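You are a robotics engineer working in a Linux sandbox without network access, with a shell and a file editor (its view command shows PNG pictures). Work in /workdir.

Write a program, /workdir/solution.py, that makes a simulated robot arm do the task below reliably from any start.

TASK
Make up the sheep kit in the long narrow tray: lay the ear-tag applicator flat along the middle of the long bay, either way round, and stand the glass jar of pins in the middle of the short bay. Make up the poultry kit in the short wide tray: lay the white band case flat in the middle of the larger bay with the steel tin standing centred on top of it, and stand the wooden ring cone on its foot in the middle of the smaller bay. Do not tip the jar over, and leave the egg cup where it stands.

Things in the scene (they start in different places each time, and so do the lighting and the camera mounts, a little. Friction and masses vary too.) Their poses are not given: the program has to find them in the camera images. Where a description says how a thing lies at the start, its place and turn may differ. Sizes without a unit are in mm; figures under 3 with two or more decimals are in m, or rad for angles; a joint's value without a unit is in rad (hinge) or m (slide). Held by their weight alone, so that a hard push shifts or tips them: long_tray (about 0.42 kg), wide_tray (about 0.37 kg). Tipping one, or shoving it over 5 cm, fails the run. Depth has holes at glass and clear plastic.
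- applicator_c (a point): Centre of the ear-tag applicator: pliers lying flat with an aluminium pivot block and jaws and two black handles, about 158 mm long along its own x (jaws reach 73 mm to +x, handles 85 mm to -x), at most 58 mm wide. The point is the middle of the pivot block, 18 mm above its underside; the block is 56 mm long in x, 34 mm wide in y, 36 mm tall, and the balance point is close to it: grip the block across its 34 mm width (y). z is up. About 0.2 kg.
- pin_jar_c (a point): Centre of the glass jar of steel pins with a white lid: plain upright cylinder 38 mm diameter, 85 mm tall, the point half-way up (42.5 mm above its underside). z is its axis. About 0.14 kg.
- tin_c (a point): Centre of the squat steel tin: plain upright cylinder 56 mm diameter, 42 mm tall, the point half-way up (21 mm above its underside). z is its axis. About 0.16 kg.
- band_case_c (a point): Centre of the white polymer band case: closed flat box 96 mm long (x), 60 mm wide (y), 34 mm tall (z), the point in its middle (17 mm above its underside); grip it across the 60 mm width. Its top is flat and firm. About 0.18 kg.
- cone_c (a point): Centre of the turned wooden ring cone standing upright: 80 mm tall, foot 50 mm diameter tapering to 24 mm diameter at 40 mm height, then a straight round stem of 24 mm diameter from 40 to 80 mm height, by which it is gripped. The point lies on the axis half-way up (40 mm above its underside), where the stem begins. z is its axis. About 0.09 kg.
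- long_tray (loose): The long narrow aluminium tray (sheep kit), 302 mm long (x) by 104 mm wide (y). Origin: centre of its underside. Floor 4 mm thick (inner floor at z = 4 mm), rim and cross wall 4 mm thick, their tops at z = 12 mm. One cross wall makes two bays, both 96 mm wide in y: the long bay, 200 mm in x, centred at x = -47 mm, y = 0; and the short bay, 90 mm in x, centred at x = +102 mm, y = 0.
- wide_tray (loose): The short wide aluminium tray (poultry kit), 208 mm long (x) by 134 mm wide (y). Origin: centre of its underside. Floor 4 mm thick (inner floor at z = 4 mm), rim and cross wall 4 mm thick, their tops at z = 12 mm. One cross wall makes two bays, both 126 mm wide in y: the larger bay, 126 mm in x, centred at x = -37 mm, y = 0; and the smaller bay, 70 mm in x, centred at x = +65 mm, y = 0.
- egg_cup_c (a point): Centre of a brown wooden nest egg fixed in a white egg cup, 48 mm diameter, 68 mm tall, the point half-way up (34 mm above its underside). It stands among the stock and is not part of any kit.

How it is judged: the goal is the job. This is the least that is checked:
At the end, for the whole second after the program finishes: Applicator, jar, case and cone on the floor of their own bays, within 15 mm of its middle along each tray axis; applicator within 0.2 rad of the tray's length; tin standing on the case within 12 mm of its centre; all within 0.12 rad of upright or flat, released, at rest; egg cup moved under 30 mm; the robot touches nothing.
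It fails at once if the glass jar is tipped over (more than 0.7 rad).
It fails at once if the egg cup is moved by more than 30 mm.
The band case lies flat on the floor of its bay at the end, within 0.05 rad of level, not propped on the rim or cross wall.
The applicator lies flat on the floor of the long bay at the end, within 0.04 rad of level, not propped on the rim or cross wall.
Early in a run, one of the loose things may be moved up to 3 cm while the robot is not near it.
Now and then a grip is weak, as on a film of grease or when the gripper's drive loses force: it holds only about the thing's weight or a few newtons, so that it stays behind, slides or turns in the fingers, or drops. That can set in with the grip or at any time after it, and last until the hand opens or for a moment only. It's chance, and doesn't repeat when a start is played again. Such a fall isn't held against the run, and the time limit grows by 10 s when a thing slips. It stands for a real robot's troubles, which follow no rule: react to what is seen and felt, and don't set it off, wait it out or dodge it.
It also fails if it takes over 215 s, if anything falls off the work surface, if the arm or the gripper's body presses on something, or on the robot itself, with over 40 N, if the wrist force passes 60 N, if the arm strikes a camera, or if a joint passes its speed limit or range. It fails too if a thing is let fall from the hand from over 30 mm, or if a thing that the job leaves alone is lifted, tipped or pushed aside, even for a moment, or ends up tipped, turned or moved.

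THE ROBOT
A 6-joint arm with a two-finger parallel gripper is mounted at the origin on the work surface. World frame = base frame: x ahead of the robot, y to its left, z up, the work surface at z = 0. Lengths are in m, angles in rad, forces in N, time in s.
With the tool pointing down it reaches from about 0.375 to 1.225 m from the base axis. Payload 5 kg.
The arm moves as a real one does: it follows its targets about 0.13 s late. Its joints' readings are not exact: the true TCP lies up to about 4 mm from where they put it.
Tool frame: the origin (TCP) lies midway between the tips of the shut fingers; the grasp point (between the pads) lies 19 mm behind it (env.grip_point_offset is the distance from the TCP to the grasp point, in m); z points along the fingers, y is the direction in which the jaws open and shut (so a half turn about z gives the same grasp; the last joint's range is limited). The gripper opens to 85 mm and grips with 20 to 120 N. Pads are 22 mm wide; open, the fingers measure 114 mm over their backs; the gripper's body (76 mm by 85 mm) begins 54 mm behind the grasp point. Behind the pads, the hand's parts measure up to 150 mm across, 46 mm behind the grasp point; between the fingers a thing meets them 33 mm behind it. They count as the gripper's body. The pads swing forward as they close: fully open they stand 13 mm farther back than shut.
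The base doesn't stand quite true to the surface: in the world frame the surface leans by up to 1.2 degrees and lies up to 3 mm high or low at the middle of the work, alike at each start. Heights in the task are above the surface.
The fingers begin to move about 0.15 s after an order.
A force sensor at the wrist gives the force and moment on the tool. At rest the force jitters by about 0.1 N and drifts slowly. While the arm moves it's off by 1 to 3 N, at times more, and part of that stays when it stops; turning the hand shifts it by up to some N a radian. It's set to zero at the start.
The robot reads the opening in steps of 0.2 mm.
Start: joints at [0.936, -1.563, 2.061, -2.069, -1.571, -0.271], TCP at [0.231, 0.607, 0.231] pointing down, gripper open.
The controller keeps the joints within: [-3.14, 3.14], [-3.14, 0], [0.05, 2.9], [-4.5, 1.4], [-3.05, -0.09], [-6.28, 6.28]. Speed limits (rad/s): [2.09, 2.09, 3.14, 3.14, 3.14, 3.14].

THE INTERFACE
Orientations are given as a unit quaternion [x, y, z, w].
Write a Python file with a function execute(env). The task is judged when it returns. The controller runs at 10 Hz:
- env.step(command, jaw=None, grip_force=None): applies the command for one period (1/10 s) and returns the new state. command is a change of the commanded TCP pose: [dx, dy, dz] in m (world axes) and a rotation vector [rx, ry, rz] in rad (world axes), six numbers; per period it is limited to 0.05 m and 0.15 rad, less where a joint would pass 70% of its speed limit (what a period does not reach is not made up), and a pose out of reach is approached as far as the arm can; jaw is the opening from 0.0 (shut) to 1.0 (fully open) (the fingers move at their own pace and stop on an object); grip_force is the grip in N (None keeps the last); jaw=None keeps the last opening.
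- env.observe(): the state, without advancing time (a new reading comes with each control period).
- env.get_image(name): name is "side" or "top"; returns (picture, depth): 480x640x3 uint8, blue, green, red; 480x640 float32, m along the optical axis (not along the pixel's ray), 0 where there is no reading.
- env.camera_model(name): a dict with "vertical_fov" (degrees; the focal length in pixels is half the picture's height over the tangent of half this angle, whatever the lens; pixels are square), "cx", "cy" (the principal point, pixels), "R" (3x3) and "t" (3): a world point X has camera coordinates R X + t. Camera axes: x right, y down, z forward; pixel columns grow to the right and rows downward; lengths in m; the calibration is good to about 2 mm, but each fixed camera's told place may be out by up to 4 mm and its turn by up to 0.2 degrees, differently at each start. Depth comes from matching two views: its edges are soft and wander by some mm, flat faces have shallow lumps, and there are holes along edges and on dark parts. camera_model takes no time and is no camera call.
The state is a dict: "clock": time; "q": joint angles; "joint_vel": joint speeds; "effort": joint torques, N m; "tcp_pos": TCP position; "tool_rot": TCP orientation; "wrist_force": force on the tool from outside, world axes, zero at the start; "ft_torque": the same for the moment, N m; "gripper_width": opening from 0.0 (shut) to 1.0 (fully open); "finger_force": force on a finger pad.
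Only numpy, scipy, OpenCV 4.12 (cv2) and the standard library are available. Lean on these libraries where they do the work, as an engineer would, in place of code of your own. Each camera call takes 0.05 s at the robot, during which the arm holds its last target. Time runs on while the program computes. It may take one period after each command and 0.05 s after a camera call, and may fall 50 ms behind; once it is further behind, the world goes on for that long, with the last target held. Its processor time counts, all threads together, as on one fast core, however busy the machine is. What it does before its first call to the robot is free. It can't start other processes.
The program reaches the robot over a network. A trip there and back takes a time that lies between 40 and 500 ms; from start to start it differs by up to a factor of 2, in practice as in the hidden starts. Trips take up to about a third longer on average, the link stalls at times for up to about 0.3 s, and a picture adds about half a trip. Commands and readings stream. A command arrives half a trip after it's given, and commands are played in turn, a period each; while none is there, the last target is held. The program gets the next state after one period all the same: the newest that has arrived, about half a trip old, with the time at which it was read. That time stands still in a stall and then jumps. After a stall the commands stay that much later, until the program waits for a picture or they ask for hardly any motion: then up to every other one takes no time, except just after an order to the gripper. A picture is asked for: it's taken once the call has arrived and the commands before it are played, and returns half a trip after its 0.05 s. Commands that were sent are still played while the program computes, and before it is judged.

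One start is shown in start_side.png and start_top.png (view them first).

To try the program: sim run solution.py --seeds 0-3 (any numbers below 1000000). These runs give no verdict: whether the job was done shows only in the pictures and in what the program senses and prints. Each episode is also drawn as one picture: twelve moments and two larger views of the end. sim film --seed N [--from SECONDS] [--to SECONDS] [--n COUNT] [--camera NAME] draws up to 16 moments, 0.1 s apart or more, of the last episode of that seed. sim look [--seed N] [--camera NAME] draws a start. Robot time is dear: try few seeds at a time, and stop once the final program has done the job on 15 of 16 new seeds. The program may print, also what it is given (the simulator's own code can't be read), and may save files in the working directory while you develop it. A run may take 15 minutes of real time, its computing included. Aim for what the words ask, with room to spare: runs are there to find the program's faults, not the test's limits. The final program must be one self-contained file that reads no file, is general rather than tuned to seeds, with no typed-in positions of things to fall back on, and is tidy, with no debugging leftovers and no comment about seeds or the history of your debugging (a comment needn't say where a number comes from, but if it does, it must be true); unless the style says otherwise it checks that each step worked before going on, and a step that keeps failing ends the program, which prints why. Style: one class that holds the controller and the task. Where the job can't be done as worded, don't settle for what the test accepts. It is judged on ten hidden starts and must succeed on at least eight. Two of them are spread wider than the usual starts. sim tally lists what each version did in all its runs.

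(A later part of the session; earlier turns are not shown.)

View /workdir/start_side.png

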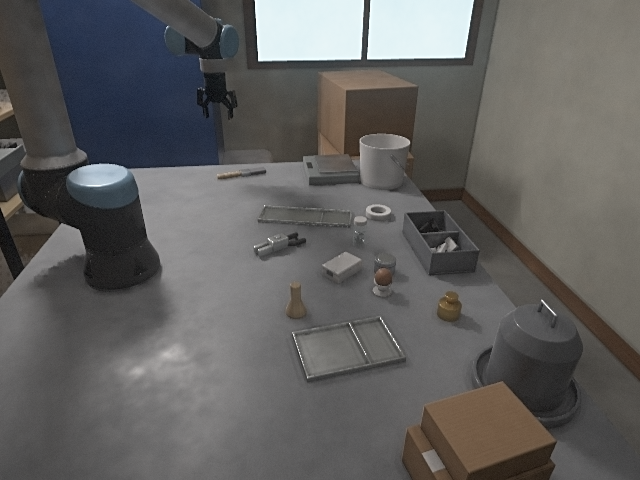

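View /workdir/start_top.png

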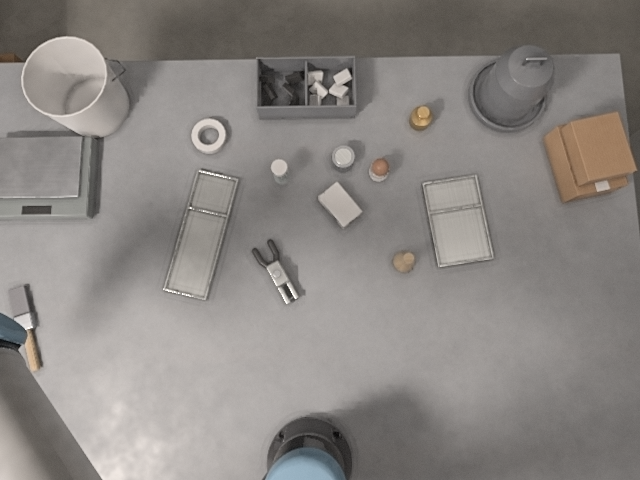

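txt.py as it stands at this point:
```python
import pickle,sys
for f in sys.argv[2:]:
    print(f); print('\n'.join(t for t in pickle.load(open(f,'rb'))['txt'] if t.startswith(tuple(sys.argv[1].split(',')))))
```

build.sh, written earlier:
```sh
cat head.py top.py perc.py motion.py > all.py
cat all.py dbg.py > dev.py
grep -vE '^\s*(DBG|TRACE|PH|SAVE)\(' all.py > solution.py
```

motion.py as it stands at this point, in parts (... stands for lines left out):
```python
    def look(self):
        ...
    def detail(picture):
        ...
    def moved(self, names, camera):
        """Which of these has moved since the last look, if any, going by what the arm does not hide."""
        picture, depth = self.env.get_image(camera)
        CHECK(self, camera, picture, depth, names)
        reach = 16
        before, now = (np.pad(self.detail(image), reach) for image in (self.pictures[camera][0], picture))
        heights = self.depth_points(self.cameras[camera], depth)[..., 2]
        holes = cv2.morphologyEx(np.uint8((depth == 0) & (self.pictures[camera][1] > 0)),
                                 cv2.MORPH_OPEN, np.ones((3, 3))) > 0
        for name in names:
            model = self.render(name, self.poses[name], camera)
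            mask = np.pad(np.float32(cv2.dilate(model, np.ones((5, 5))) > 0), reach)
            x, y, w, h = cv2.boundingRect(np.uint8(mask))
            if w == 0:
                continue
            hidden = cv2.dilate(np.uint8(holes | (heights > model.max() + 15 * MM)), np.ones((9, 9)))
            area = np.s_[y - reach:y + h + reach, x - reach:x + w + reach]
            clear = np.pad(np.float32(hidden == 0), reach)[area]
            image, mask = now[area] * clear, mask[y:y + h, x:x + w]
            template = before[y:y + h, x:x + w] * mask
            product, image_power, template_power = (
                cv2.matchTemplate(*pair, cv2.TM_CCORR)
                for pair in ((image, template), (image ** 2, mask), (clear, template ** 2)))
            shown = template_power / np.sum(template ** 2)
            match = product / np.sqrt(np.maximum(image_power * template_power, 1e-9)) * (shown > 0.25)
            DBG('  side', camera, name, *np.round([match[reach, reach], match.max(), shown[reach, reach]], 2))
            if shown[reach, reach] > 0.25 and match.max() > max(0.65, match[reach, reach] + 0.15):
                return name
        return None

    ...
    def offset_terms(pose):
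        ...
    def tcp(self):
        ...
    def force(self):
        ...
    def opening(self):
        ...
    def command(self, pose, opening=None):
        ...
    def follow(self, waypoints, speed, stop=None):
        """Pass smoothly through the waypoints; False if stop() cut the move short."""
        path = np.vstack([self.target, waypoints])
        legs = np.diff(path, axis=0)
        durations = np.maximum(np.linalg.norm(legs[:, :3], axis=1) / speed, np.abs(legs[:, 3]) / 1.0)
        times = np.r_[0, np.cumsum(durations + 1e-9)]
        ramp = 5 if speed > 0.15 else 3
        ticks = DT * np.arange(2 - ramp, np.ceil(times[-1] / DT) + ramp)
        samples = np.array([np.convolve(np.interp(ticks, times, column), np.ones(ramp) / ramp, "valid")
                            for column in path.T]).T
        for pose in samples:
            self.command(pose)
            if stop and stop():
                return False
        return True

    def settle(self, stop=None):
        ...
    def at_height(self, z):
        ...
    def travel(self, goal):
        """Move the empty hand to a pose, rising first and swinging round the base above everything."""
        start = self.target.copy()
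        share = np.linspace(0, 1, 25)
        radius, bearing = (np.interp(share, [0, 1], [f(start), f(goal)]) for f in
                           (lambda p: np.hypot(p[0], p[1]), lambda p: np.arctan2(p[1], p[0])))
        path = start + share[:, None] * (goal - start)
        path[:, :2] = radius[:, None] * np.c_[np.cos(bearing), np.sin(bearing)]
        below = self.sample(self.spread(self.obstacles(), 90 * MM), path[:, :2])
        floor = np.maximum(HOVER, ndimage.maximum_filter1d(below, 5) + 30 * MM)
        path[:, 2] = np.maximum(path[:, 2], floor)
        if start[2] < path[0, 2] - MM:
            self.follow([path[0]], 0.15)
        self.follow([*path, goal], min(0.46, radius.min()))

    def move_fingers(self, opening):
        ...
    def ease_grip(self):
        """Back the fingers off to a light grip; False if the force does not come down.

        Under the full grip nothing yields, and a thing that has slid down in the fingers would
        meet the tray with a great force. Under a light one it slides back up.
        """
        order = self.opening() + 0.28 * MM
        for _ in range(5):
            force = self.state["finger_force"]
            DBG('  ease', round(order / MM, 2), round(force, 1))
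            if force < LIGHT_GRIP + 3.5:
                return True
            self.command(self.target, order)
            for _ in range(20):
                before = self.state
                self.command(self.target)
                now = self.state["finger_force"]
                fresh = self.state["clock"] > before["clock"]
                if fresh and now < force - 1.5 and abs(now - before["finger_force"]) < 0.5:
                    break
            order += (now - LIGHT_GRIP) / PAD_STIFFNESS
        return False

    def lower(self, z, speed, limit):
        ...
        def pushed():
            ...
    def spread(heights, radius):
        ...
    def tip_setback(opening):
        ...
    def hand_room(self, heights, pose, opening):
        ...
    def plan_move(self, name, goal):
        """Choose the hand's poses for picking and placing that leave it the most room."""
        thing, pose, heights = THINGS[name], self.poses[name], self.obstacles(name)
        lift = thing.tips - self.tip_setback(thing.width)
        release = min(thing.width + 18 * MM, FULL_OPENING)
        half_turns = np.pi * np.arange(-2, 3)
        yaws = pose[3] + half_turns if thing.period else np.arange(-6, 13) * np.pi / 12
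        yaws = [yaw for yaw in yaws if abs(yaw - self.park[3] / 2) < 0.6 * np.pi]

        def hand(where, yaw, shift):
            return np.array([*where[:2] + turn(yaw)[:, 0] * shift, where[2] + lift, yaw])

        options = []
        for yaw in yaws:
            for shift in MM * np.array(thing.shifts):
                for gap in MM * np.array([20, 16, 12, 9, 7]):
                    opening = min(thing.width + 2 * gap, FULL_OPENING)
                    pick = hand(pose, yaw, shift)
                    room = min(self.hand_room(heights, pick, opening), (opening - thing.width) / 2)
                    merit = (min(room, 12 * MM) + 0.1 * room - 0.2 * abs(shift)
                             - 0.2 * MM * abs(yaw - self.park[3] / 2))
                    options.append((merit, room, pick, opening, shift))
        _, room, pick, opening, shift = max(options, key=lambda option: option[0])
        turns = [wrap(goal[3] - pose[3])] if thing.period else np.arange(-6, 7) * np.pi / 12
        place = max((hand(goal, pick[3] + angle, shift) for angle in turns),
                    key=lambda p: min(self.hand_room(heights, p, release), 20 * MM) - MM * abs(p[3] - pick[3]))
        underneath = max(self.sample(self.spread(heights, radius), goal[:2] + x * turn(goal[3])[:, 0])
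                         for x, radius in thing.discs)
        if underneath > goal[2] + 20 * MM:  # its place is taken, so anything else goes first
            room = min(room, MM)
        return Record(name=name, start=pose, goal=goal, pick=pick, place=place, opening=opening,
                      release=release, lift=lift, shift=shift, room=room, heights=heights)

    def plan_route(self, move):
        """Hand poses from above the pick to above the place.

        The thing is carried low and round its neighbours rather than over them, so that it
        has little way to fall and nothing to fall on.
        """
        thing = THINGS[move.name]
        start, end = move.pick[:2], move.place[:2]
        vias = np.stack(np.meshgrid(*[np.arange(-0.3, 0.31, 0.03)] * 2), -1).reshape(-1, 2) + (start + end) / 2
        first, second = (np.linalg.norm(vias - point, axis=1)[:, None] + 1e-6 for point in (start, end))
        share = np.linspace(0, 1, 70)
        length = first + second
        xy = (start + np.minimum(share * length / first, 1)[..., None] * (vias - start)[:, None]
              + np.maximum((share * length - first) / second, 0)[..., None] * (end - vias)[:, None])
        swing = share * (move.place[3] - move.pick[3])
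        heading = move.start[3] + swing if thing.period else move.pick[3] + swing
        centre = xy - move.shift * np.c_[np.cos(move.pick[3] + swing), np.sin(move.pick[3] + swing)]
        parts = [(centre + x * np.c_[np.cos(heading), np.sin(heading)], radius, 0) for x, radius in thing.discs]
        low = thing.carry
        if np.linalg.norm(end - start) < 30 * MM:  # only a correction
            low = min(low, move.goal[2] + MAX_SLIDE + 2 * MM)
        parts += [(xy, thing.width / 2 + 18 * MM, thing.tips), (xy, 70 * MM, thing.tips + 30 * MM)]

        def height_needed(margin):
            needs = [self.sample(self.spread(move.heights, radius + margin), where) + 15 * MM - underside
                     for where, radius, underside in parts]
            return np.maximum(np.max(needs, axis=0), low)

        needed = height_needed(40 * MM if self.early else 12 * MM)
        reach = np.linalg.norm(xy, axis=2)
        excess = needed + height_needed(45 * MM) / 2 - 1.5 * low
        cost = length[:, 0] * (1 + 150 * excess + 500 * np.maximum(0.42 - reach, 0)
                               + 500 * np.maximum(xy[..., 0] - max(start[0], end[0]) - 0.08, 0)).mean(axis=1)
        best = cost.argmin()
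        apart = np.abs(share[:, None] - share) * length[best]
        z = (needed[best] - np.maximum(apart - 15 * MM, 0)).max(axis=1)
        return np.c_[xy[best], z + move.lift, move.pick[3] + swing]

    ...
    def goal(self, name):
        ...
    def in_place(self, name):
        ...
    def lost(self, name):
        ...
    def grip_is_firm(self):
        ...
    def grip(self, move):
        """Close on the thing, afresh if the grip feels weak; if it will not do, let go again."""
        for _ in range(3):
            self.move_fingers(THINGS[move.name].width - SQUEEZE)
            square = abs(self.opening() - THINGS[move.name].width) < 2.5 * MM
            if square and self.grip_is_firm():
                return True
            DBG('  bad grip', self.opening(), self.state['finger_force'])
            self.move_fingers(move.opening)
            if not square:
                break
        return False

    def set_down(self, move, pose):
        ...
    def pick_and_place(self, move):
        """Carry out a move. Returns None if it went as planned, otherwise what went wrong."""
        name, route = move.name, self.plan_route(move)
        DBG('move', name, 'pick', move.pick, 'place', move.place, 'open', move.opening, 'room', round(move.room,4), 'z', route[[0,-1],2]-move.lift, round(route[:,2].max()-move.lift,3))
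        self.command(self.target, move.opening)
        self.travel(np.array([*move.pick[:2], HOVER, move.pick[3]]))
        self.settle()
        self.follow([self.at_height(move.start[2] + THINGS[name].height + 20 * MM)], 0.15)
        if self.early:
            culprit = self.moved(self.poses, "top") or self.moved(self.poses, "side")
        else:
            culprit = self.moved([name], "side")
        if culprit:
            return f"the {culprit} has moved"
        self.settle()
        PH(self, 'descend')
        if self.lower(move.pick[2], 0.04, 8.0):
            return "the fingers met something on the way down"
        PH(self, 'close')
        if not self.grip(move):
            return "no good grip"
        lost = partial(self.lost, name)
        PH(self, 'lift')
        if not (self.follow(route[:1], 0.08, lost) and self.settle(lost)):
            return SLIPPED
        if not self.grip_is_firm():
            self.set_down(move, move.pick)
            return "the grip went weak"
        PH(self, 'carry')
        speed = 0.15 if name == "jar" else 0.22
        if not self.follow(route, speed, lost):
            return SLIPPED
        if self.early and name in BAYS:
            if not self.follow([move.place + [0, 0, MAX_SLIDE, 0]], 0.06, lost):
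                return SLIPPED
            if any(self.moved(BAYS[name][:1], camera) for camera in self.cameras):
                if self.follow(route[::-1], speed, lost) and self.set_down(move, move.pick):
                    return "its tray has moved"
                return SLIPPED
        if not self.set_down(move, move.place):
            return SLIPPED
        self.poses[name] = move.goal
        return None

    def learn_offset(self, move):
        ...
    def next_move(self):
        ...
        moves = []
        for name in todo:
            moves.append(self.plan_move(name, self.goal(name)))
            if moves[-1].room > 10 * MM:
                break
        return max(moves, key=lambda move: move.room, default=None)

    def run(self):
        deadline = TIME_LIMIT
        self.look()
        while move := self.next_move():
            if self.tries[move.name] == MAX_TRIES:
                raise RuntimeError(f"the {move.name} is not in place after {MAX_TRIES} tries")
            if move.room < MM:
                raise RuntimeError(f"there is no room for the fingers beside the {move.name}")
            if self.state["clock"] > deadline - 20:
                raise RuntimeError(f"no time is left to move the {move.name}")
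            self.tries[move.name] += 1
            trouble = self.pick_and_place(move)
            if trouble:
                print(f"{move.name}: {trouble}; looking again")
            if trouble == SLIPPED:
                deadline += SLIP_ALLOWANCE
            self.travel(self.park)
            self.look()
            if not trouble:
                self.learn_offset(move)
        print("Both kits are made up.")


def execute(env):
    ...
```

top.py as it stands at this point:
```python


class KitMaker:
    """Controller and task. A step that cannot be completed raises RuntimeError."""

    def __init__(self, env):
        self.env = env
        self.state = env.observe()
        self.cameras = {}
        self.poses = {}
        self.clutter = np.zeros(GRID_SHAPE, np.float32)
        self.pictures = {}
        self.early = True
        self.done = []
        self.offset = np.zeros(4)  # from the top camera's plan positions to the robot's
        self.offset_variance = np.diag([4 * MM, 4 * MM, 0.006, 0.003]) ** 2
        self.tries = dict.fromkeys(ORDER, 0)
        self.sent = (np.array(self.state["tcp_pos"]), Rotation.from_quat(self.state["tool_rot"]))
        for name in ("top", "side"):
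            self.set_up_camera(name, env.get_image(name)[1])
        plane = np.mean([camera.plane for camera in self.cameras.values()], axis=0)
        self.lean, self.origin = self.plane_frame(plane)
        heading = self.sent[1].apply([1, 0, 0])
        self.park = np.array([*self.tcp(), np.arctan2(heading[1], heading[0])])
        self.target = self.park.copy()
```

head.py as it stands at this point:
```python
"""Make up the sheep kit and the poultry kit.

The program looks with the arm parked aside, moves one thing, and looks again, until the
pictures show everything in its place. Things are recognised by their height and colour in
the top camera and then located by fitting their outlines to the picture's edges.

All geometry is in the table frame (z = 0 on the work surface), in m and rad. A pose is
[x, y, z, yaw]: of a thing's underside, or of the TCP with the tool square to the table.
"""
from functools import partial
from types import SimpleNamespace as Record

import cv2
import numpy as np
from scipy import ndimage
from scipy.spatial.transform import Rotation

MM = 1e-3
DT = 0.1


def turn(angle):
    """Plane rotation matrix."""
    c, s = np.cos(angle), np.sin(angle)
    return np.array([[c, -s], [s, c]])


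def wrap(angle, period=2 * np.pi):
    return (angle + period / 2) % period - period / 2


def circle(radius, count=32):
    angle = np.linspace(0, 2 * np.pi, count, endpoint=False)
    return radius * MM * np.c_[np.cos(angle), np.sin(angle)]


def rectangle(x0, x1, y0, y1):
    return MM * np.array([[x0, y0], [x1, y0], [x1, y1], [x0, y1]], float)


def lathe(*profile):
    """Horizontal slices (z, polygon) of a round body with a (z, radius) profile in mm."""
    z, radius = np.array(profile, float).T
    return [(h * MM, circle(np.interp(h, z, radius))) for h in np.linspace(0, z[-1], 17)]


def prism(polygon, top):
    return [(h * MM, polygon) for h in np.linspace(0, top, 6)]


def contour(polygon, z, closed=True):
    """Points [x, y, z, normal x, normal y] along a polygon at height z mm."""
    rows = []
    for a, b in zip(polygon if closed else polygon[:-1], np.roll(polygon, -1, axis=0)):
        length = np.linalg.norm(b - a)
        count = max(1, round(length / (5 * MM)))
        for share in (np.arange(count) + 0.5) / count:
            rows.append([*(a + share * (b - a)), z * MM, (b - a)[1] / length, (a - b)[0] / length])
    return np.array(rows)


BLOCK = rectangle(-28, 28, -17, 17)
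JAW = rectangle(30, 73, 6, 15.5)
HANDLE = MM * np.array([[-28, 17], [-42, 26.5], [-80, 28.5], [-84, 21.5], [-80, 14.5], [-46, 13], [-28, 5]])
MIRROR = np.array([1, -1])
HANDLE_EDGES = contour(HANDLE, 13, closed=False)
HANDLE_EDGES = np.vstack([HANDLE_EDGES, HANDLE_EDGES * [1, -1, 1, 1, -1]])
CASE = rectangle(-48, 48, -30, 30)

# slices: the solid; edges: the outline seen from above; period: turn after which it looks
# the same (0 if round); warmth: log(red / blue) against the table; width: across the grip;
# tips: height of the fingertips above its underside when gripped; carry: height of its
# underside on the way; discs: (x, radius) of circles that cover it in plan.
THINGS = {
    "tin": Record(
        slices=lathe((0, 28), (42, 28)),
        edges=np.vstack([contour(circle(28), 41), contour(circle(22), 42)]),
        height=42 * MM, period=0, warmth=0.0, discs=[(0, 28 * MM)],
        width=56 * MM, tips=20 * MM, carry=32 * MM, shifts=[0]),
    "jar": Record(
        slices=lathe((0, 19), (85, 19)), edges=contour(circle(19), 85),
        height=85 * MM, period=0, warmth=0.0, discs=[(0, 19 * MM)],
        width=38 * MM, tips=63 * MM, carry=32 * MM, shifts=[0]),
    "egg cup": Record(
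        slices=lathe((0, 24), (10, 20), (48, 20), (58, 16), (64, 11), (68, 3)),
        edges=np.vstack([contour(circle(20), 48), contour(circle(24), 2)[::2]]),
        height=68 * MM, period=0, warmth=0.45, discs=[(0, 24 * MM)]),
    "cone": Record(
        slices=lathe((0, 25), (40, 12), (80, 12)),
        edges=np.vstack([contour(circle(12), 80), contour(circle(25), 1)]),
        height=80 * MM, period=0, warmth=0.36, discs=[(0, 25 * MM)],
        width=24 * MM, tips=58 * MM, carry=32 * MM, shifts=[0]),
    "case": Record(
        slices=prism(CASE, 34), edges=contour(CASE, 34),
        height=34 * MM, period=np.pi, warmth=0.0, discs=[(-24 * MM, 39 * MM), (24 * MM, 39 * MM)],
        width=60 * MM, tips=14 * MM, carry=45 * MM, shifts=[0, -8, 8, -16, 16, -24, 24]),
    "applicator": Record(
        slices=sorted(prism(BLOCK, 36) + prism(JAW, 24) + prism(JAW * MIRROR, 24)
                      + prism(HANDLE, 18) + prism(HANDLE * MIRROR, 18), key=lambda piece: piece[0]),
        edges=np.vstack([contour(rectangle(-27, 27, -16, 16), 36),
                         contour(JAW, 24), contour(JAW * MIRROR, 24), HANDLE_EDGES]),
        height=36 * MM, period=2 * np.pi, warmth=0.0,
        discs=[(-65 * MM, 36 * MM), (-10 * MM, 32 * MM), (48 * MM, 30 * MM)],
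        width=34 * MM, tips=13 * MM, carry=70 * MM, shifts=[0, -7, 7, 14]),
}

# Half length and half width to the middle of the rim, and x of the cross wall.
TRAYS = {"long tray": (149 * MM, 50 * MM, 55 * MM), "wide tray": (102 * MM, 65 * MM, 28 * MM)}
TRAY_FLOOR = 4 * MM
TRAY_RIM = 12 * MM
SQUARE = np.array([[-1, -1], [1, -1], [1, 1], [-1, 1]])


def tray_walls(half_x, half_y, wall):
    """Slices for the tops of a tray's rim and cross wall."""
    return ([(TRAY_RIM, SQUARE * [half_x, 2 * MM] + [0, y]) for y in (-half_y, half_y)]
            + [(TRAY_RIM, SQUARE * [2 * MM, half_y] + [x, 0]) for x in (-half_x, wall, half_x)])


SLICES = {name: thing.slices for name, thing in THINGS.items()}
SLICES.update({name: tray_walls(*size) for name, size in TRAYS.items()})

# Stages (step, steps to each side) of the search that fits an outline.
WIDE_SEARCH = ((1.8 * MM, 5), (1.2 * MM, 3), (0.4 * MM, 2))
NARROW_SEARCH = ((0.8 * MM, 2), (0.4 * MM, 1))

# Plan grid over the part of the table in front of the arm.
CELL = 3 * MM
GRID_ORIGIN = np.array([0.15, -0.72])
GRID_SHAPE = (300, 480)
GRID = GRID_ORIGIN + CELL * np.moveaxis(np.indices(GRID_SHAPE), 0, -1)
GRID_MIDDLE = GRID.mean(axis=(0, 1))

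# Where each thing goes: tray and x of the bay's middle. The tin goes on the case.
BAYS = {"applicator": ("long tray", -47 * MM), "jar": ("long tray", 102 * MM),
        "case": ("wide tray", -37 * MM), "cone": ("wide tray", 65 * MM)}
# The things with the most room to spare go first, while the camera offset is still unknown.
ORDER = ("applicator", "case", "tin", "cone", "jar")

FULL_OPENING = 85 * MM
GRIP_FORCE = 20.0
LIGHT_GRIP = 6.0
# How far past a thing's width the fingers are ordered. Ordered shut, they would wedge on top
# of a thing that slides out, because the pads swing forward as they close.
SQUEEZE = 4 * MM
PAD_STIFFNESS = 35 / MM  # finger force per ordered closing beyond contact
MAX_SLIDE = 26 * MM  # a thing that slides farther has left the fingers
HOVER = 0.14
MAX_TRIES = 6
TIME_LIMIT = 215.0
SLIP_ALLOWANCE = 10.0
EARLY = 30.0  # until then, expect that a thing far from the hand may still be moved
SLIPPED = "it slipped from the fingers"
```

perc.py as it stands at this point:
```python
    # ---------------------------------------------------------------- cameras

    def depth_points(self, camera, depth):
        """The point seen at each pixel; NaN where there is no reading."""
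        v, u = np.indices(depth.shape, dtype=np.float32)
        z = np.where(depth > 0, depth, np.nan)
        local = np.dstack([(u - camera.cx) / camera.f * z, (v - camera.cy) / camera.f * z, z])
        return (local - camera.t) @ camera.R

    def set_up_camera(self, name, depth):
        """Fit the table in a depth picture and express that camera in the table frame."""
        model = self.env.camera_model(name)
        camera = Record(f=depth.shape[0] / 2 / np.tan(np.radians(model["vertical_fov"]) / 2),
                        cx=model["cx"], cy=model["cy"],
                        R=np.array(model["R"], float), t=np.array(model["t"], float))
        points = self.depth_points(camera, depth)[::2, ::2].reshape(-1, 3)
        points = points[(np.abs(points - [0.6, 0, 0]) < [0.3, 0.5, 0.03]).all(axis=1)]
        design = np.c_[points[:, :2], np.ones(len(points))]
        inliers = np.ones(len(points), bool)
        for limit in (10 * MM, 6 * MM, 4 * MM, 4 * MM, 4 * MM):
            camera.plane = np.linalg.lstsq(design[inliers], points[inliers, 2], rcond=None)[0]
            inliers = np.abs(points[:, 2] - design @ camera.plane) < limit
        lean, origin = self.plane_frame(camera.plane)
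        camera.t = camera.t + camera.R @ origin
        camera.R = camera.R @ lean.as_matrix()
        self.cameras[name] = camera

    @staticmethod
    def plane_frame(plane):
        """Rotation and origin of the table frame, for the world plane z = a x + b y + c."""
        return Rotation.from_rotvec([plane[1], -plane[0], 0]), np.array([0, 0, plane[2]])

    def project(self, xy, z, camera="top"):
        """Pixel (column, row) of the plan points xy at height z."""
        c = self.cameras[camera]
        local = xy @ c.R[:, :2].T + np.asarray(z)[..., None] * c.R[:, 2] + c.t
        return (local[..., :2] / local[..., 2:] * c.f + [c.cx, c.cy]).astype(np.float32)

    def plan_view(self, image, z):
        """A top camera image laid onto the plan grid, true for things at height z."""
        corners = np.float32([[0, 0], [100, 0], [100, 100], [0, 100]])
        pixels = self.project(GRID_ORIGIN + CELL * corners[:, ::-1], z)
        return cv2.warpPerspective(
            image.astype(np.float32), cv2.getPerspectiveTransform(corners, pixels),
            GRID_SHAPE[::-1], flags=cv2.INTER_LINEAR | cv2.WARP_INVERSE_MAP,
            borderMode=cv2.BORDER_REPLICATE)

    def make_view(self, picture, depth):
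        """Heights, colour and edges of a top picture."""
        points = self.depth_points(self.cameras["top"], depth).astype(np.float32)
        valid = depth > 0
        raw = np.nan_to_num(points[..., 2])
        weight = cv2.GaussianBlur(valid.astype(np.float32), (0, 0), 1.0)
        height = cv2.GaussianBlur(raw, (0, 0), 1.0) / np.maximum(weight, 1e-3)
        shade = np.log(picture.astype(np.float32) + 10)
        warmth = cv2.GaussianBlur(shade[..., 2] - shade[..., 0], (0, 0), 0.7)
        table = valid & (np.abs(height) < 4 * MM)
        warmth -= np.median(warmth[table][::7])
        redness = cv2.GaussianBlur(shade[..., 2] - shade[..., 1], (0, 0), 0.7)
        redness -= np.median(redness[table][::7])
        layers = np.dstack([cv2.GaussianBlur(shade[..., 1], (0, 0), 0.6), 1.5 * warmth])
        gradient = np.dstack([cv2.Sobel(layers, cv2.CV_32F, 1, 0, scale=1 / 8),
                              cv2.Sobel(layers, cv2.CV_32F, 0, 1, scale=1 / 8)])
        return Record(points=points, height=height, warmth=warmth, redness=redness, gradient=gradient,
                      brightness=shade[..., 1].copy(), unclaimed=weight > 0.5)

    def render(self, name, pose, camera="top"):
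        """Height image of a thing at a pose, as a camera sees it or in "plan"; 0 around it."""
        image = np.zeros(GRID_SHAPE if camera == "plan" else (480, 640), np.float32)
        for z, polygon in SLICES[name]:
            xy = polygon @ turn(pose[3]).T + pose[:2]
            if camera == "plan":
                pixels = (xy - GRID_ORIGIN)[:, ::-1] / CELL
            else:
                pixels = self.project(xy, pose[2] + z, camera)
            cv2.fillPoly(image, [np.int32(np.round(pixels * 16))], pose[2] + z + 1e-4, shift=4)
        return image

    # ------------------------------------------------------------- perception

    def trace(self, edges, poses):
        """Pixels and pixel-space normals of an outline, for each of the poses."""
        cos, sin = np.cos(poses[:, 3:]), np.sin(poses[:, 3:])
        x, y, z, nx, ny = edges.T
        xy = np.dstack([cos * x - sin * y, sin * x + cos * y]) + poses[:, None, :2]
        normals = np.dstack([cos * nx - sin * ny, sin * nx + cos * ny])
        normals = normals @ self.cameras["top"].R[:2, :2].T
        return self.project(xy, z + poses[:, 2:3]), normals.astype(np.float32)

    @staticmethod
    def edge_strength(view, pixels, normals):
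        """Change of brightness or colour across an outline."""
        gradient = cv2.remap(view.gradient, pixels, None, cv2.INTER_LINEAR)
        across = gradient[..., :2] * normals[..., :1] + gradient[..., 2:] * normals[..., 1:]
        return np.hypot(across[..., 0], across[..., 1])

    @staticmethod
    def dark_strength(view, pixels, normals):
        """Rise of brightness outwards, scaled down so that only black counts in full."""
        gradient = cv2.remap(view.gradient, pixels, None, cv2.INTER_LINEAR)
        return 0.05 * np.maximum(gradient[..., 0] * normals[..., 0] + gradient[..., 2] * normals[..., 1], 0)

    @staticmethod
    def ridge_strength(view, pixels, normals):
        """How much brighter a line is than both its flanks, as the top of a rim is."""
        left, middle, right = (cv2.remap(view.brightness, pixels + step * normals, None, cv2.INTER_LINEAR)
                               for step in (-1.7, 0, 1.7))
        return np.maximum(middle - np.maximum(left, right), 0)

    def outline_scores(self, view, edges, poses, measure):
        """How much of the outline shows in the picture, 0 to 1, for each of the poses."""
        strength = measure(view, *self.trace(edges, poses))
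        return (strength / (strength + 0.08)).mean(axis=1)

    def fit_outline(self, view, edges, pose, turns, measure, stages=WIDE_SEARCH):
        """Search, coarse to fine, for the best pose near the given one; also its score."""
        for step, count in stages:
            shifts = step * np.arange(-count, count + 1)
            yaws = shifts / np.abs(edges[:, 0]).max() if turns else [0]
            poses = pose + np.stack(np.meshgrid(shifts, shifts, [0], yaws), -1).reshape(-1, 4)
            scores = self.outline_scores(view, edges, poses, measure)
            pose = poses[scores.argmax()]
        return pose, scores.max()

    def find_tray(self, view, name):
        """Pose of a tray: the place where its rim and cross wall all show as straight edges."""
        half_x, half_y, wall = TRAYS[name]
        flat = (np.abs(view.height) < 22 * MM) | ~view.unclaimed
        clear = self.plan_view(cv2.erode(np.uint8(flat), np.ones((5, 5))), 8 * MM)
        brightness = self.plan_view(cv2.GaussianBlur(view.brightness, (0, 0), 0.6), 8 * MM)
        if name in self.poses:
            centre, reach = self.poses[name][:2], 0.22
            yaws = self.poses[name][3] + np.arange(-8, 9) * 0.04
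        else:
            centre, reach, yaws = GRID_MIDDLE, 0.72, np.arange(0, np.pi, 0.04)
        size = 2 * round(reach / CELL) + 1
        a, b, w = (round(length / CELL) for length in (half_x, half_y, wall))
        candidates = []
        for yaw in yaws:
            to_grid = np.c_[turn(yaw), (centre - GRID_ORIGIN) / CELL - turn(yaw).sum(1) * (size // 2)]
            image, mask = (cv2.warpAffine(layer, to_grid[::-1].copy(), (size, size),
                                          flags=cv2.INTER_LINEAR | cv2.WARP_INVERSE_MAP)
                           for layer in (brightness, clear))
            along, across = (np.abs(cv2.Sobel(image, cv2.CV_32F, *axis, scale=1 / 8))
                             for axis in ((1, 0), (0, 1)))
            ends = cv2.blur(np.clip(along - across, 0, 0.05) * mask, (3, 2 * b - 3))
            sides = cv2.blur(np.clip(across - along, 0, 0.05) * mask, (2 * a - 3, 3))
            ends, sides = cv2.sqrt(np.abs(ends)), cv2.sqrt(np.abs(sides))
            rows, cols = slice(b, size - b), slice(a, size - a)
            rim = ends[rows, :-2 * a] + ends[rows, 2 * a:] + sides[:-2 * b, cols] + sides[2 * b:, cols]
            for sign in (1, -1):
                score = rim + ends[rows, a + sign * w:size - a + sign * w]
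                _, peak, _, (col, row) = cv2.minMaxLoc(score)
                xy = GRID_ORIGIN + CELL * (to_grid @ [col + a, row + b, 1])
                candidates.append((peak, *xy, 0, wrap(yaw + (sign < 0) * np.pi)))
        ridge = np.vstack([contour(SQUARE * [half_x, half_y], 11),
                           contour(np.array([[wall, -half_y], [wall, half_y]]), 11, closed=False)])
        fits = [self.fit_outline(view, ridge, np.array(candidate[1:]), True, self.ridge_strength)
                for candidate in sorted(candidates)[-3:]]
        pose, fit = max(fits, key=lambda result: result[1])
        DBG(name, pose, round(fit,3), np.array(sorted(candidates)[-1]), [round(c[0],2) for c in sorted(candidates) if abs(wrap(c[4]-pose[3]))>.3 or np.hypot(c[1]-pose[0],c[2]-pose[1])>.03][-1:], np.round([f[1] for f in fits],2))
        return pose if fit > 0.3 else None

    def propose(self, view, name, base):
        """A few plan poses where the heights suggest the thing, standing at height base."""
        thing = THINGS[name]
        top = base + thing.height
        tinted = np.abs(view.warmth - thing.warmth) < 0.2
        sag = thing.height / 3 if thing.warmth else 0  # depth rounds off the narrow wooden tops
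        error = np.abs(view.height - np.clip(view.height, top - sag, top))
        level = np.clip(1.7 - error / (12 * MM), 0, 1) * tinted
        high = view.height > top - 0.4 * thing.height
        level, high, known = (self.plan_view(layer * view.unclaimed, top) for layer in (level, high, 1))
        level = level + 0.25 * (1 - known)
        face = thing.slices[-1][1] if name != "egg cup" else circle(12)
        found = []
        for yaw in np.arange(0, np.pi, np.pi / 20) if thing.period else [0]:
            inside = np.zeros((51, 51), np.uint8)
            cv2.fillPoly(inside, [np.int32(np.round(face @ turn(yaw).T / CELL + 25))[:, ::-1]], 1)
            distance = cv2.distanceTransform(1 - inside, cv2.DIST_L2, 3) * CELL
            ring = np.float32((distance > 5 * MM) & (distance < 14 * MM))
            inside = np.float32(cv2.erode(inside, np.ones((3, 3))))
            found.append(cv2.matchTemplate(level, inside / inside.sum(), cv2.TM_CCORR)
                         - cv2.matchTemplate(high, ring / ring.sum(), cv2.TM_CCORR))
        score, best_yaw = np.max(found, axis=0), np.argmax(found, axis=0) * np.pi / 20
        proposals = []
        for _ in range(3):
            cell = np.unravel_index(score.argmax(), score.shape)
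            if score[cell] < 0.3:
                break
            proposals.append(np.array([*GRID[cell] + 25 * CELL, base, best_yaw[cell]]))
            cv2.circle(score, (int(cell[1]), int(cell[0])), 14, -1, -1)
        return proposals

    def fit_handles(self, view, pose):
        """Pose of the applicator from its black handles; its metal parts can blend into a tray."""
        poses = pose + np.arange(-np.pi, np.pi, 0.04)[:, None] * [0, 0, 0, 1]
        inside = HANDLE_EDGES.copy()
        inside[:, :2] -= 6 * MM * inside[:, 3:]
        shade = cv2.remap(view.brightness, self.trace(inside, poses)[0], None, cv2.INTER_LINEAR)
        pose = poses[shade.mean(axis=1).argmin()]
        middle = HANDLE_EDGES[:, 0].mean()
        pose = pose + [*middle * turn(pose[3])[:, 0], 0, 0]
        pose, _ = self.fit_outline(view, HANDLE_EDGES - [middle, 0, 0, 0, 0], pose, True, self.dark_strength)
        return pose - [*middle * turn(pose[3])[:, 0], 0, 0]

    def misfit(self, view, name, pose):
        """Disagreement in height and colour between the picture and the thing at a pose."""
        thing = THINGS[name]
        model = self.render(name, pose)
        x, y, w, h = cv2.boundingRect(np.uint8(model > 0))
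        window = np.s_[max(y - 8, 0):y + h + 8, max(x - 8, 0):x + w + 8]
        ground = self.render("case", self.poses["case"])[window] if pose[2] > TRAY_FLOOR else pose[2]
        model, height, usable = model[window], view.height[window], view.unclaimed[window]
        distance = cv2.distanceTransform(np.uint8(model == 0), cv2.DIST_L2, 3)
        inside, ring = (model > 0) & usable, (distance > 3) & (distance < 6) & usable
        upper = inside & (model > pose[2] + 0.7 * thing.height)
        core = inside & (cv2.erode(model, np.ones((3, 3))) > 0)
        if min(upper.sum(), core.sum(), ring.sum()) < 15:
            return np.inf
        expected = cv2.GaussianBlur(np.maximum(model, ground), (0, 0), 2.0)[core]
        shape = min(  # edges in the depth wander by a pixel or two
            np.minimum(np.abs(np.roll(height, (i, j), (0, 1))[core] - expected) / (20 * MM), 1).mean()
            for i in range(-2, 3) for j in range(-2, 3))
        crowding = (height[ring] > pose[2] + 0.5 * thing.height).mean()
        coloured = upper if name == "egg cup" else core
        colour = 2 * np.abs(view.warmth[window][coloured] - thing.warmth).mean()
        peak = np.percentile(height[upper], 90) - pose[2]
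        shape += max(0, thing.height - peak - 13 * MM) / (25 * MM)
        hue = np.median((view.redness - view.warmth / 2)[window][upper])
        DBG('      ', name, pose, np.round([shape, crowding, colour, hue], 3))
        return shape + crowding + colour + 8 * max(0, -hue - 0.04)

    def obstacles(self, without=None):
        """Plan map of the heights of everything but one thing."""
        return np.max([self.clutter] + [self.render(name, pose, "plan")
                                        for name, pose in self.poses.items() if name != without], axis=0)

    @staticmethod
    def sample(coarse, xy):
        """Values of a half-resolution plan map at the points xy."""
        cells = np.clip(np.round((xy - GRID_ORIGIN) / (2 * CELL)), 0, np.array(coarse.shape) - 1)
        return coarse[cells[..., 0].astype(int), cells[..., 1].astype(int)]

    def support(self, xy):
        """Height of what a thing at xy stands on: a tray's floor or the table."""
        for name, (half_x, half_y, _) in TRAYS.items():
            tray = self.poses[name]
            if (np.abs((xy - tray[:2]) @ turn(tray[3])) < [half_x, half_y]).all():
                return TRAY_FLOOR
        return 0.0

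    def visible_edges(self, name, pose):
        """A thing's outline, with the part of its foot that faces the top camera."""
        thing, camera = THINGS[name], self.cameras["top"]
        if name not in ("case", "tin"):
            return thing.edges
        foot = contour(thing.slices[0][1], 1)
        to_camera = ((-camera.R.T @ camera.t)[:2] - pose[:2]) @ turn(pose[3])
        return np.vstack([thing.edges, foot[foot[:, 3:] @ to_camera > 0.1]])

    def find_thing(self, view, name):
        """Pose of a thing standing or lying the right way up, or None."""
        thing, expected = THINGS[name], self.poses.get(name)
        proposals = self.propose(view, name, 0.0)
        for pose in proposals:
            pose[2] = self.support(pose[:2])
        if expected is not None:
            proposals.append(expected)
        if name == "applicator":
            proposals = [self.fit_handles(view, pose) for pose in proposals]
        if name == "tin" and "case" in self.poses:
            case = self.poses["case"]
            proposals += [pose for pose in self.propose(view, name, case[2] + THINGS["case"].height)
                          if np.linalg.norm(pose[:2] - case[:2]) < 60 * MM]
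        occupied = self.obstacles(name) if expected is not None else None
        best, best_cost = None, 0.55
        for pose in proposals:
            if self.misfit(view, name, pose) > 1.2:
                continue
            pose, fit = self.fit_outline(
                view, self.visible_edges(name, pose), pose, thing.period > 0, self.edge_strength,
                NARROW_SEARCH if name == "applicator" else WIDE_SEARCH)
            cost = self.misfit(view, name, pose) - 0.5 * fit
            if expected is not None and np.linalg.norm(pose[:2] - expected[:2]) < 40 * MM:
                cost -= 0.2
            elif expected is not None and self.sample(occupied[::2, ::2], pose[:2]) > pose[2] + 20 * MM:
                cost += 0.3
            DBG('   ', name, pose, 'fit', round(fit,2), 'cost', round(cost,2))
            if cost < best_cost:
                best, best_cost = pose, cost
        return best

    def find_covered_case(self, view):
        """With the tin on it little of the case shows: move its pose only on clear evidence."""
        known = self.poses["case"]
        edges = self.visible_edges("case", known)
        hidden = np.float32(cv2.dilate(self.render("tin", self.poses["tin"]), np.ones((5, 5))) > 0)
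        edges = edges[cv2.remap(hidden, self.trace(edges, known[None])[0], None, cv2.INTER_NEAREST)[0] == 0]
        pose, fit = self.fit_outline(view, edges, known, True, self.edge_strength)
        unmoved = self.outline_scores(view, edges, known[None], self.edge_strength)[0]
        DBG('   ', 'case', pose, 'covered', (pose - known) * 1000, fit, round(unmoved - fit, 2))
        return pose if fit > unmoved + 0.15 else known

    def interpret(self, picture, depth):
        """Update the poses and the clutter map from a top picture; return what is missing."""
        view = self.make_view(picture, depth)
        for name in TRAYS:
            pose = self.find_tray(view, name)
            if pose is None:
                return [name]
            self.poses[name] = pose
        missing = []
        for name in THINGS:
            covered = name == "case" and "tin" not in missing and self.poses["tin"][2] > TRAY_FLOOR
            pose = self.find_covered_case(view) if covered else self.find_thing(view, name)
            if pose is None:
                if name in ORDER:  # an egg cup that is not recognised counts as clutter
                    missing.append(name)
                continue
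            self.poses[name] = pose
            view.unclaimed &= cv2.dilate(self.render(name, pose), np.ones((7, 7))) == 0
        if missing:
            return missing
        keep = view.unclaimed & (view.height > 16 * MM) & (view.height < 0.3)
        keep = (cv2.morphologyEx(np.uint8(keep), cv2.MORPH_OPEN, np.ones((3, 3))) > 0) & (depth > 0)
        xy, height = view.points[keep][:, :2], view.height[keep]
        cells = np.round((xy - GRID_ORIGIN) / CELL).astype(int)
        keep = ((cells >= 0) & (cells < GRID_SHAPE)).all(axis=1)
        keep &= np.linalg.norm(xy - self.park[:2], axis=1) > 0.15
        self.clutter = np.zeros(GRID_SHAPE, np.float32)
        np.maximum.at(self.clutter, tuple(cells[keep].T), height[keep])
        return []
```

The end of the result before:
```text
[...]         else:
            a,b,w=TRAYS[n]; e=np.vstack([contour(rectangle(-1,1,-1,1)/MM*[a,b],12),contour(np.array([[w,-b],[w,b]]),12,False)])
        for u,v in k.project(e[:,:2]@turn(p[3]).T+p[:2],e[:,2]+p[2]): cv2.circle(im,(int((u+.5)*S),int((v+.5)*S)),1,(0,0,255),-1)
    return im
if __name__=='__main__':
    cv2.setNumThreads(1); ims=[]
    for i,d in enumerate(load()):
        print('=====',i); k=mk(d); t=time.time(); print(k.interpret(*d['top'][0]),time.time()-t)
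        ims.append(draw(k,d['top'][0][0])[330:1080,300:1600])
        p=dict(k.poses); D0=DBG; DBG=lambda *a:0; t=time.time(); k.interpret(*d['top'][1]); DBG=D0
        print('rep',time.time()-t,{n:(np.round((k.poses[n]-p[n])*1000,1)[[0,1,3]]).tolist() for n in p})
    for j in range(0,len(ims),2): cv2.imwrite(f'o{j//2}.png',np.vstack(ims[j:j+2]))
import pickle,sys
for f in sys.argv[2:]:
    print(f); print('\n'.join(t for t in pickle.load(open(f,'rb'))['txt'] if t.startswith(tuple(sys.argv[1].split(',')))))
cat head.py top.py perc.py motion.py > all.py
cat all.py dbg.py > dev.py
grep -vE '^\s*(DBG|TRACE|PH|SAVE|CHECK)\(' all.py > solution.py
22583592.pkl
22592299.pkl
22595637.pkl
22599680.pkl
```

```bash
cd /workdir && cat > ed.py <<'EOF'
def sub(f,a,b):
    s=open(f).read(); assert s.count(a)==1,(f,a,s.count(a)); open(f,'w').write(s.replace(a,b))
EOF
cat > e1.py <<'EOF'
from ed import sub
M='motion.py'
sub(M,'''        order = self.opening() + 0.28 * MM
        for _ in range(5):
            force = self.state["finger_force"]
            DBG('  ease', round(order / MM, 2), round(force, 1))
            if force < LIGHT_GRIP + 3.5:
                return True
            self.command(self.target, order)
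            for _ in range(20):
''','''        order = (self.opening() if self.grip_is_firm() else self.firm_opening) + 0.28 * MM
        for attempt in range(5):
            force = self.state["finger_force"]
            light = force < LIGHT_GRIP + 3.5
            DBG('  ease', round(order / MM, 2), round(force, 1))
            if attempt == 0 or not light:  # a grip that is only weak for now needs the order too
                self.command(self.target, order)
            if light:
                return True
            for _ in range(20):
''')
sub(M,'''            if square and self.grip_is_firm():
                return True
''','''            if square and self.grip_is_firm():
                self.firm_opening = self.opening()
                return True
''')
sub('top.py','''        self.done = []
''','''        self.done = []
        self.firm_opening = None
''')
sub(M,'''            if shown[reach, reach] > 0.25 and match.max() > max(0.65, match[reach, reach] + 0.15):
                return name
''','''            seen, still = shown[reach, reach], match[reach, reach]
            if seen > 0.25 and match.max() > max(0.65, still + 0.15):
                return name
            if self.early and seen > 0.5 and still < 0.3:
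                return name
''')
sub(M,'apart - 15 * MM','apart - 25 * MM')
sub(M,'np.abs(legs[:, 3]) / 1.0)','np.abs(legs[:, 3]) / TURN_RATE)')
sub('top.py','HOVER = 0.14\n','HOVER = 0.14\nTURN_RATE = 1.0\n')
sub(M,'''        radius, bearing = (np.interp(share, [0, 1], [f(start), f(goal)]) for f in
                           (lambda p: np.hypot(p[0], p[1]), lambda p: np.arctan2(p[1], p[0])))
''','''        x, y = np.transpose([start[:2], goal[:2]])
        radius = np.interp(share, [0, 1], np.hypot(x, y))
        bearing = np.interp(share, [0, 1], np.arctan2(y, x))
''')
sub(M,'''        place = max((hand(goal, pick[3] + angle, shift) for angle in turns),
                    key=lambda p: min(self.hand_room(heights, p, release), 20 * MM) - MM * abs(p[3] - pick[3]))
''','''        places = [hand(goal, pick[3] + angle, shift) for angle in turns]
        place = max(places, key=lambda p: min(self.hand_room(heights, p, release), 20 * MM)
                    - MM * abs(p[3] - pick[3]))
''')
sub(M,'''        vias = np.stack(np.meshgrid(*[np.arange(-0.3, 0.31, 0.03)] * 2), -1).reshape(-1, 2) + (start + end) / 2
''','''        steps = np.arange(-0.3, 0.31, 0.03)
        vias = (start + end) / 2 + np.stack(np.meshgrid(steps, steps), -1).reshape(-1, 2)
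''')
sub(M,'''        parts = [(centre + x * np.c_[np.cos(heading), np.sin(heading)], radius, 0) for x, radius in thing.discs]
        low = thing.carry
        if np.linalg.norm(end - start) < 30 * MM:  # only a correction
            low = min(low, move.goal[2] + MAX_SLIDE + 2 * MM)
        parts += [(xy, thing.width / 2 + 18 * MM, thing.tips), (xy, 70 * MM, thing.tips + 30 * MM)]
''','''        axis = np.c_[np.cos(heading), np.sin(heading)]
        # Discs (centres, radius, height above the thing's underside) that cover thing and hand.
        parts = [(centre + x * axis, radius, 0) for x, radius in thing.discs]
        parts += [(xy, thing.width / 2 + 18 * MM, thing.tips), (xy, 70 * MM, thing.tips + 30 * MM)]
        low = thing.carry
        if np.linalg.norm(end - start) < 30 * MM:  # only a correction
            low = min(low, move.goal[2] + MAX_SLIDE + 2 * MM)
''')
sub(M,'''    def run(self):
''','''    def run(self):
        """Move one thing after another until a look shows both kits complete."""
''')
sub(M,'''        if self.early and name in BAYS:
''','''        if self.early and name in BAYS:  # the tray may have been moved since the last look
''')
sub('head.py','''# underside on the way; discs: (x, radius) of circles that cover it in plan.''','''# underside on the way; discs: (x, radius) of circles that cover it in plan; shifts: places
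# along x, in mm, at which it may be gripped.''')
sub('perc.py','''        hue = np.median((view.redness - view.warmth / 2)[window][upper])
''','''        hue = np.median((view.redness - view.warmth / 2)[window][upper])  # below zero for brass
''')
EOF
python3 e1.py; sh build.sh; export OPENBLAS_NUM_THREADS=1; python3 txt.py "  side" logs/*.pkl | awk '$1=="side"{print $4,$6}' | sort -n | head; cat > v103.py <<'EOF'
import pickle,cv2,numpy as np
src=open('all.py').read()
def DBG(*a): pass
exec(src)
np.set_printoptions(precision=4,suppress=True,linewidth=200)
L=pickle.load(open('logs/22592299.pkl','rb'))
k=KitMaker.__new__(KitMaker); k.cameras={n:Record(**c) for n,c in L['cams'].items()}; k.park=np.array([.23,.6,.23,1.2]); k.clutter=np.zeros(GRID_SHAPE,'f4')
p,d,s,old=L['looks'][-1]; k.poses=dict(old); k.interpret(p,d)
c=k.poses['case']
for n,q in k.poses.items(): print(n,q,((q[:2]-c[:2])@turn(c[3])/MM))
H=k.obstacles('case')
r,cc=np.round((c[:2]-GRID_ORIGIN)/CELL).astype(int)
im=np.hstack([x[r-50:r+50,cc-50:cc+50] for x in (np.maximum(H,k.render('case',c,'plan')),k.clutter)])
u,v=k.project(c[:2],.03).astype(int)
cv2.imwrite('m.png',np.hstack([cv2.applyColorMap(cv2.resize(np.uint8(np.clip(im*2500,0,255)),None,fx=5,fy=5,interpolation=0),2),cv2.resize(p[v-70:v+70,u-70:u+70],(500,500))]))
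for sh in (-32,-24,-16,0,16,24,32):
  print(sh,[round(k.hand_room(H,np.array([*c[:2]+turn(c[3])[:,0]*sh*MM,14*MM-k.tip_setback(.06),c[3]]),.06+2*g*MM)/MM,1) for g in (12,9,7,5)])
EOF
python3 v103.py
```

View /workdir/m.png

```text
0.0 -0.0
0.0 0.0
0.0 0.01
0.0 0.03
0.0 0.07
0.0 0.19
0.0 0.22
0.0 1.0
cup 0.76
cup 0.88
long tray [ 0.4818 -0.4127  0.      0.0564] [-282.6712 -165.7206]
wide tray [0.38   0.337  0.     0.0635] [139.5716 462.0676]
tin [ 0.7098 -0.0022  0.      0.    ] [160.5557 -10.598 ]
jar [ 0.5851 -0.4098  0.004   0.    ] [-203.5657 -232.263 ]
egg cup [ 0.5246 -0.0386  0.      0.    ] [-2.0069 85.3052]
cone [0.4448 0.3464 0.004  0.    ] [194.2739 425.9911]
case [ 0.5828 -0.101   0.      0.7271] [0. 0.]
applicator [ 0.4369 -0.4093  0.004   0.0562] [-313.9313 -133.4207]
-32 [np.float64(2.3), np.float64(3.3), np.float64(3.1), np.float64(4.2)]
-24 [np.float64(0.5), np.float64(1.2), np.float64(0.9), np.float64(2.0)]
-16 [np.float64(0.0), np.float64(0.0), np.float64(0.2), np.float64(1.8)]
0 [np.float64(0.0), np.float64(0.0), np.float64(0.2), np.float64(1.8)]
16 [np.float64(0.0), np.float64(0.0), np.float64(0.2), np.float64(1.8)]
24 [np.float64(0.0), np.float64(2.2), np.float64(2.9), np.float64(3.6)]
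32 [np.float64(5.1), np.float64(5.7), np.float64(5.7), np.float64(6.6)]
Traceback (most recent call last):
  File "/workdir/e1.py", line 42, in <module>
    sub('top.py','HOVER = 0.14\n','HOVER = 0.14\nTURN_RATE = 1.0\n')
    ~~~^^^^^^^^^^^^^^^^^^^^^^^^^^^^^^^^^^^^^^^^^^^^^^^^^^^^^^^^^^^^^
  File "/workdir/ed.py", line 2, in sub
    s=open(f).read(); assert s.count(a)==1,(f,a,s.count(a)); open(f,'w').write(s.replace(a,b))
                             ^^^^^^^^^^^^^
AssertionError: ('top.py', 'HOVER = 0.14\n', 0)
```

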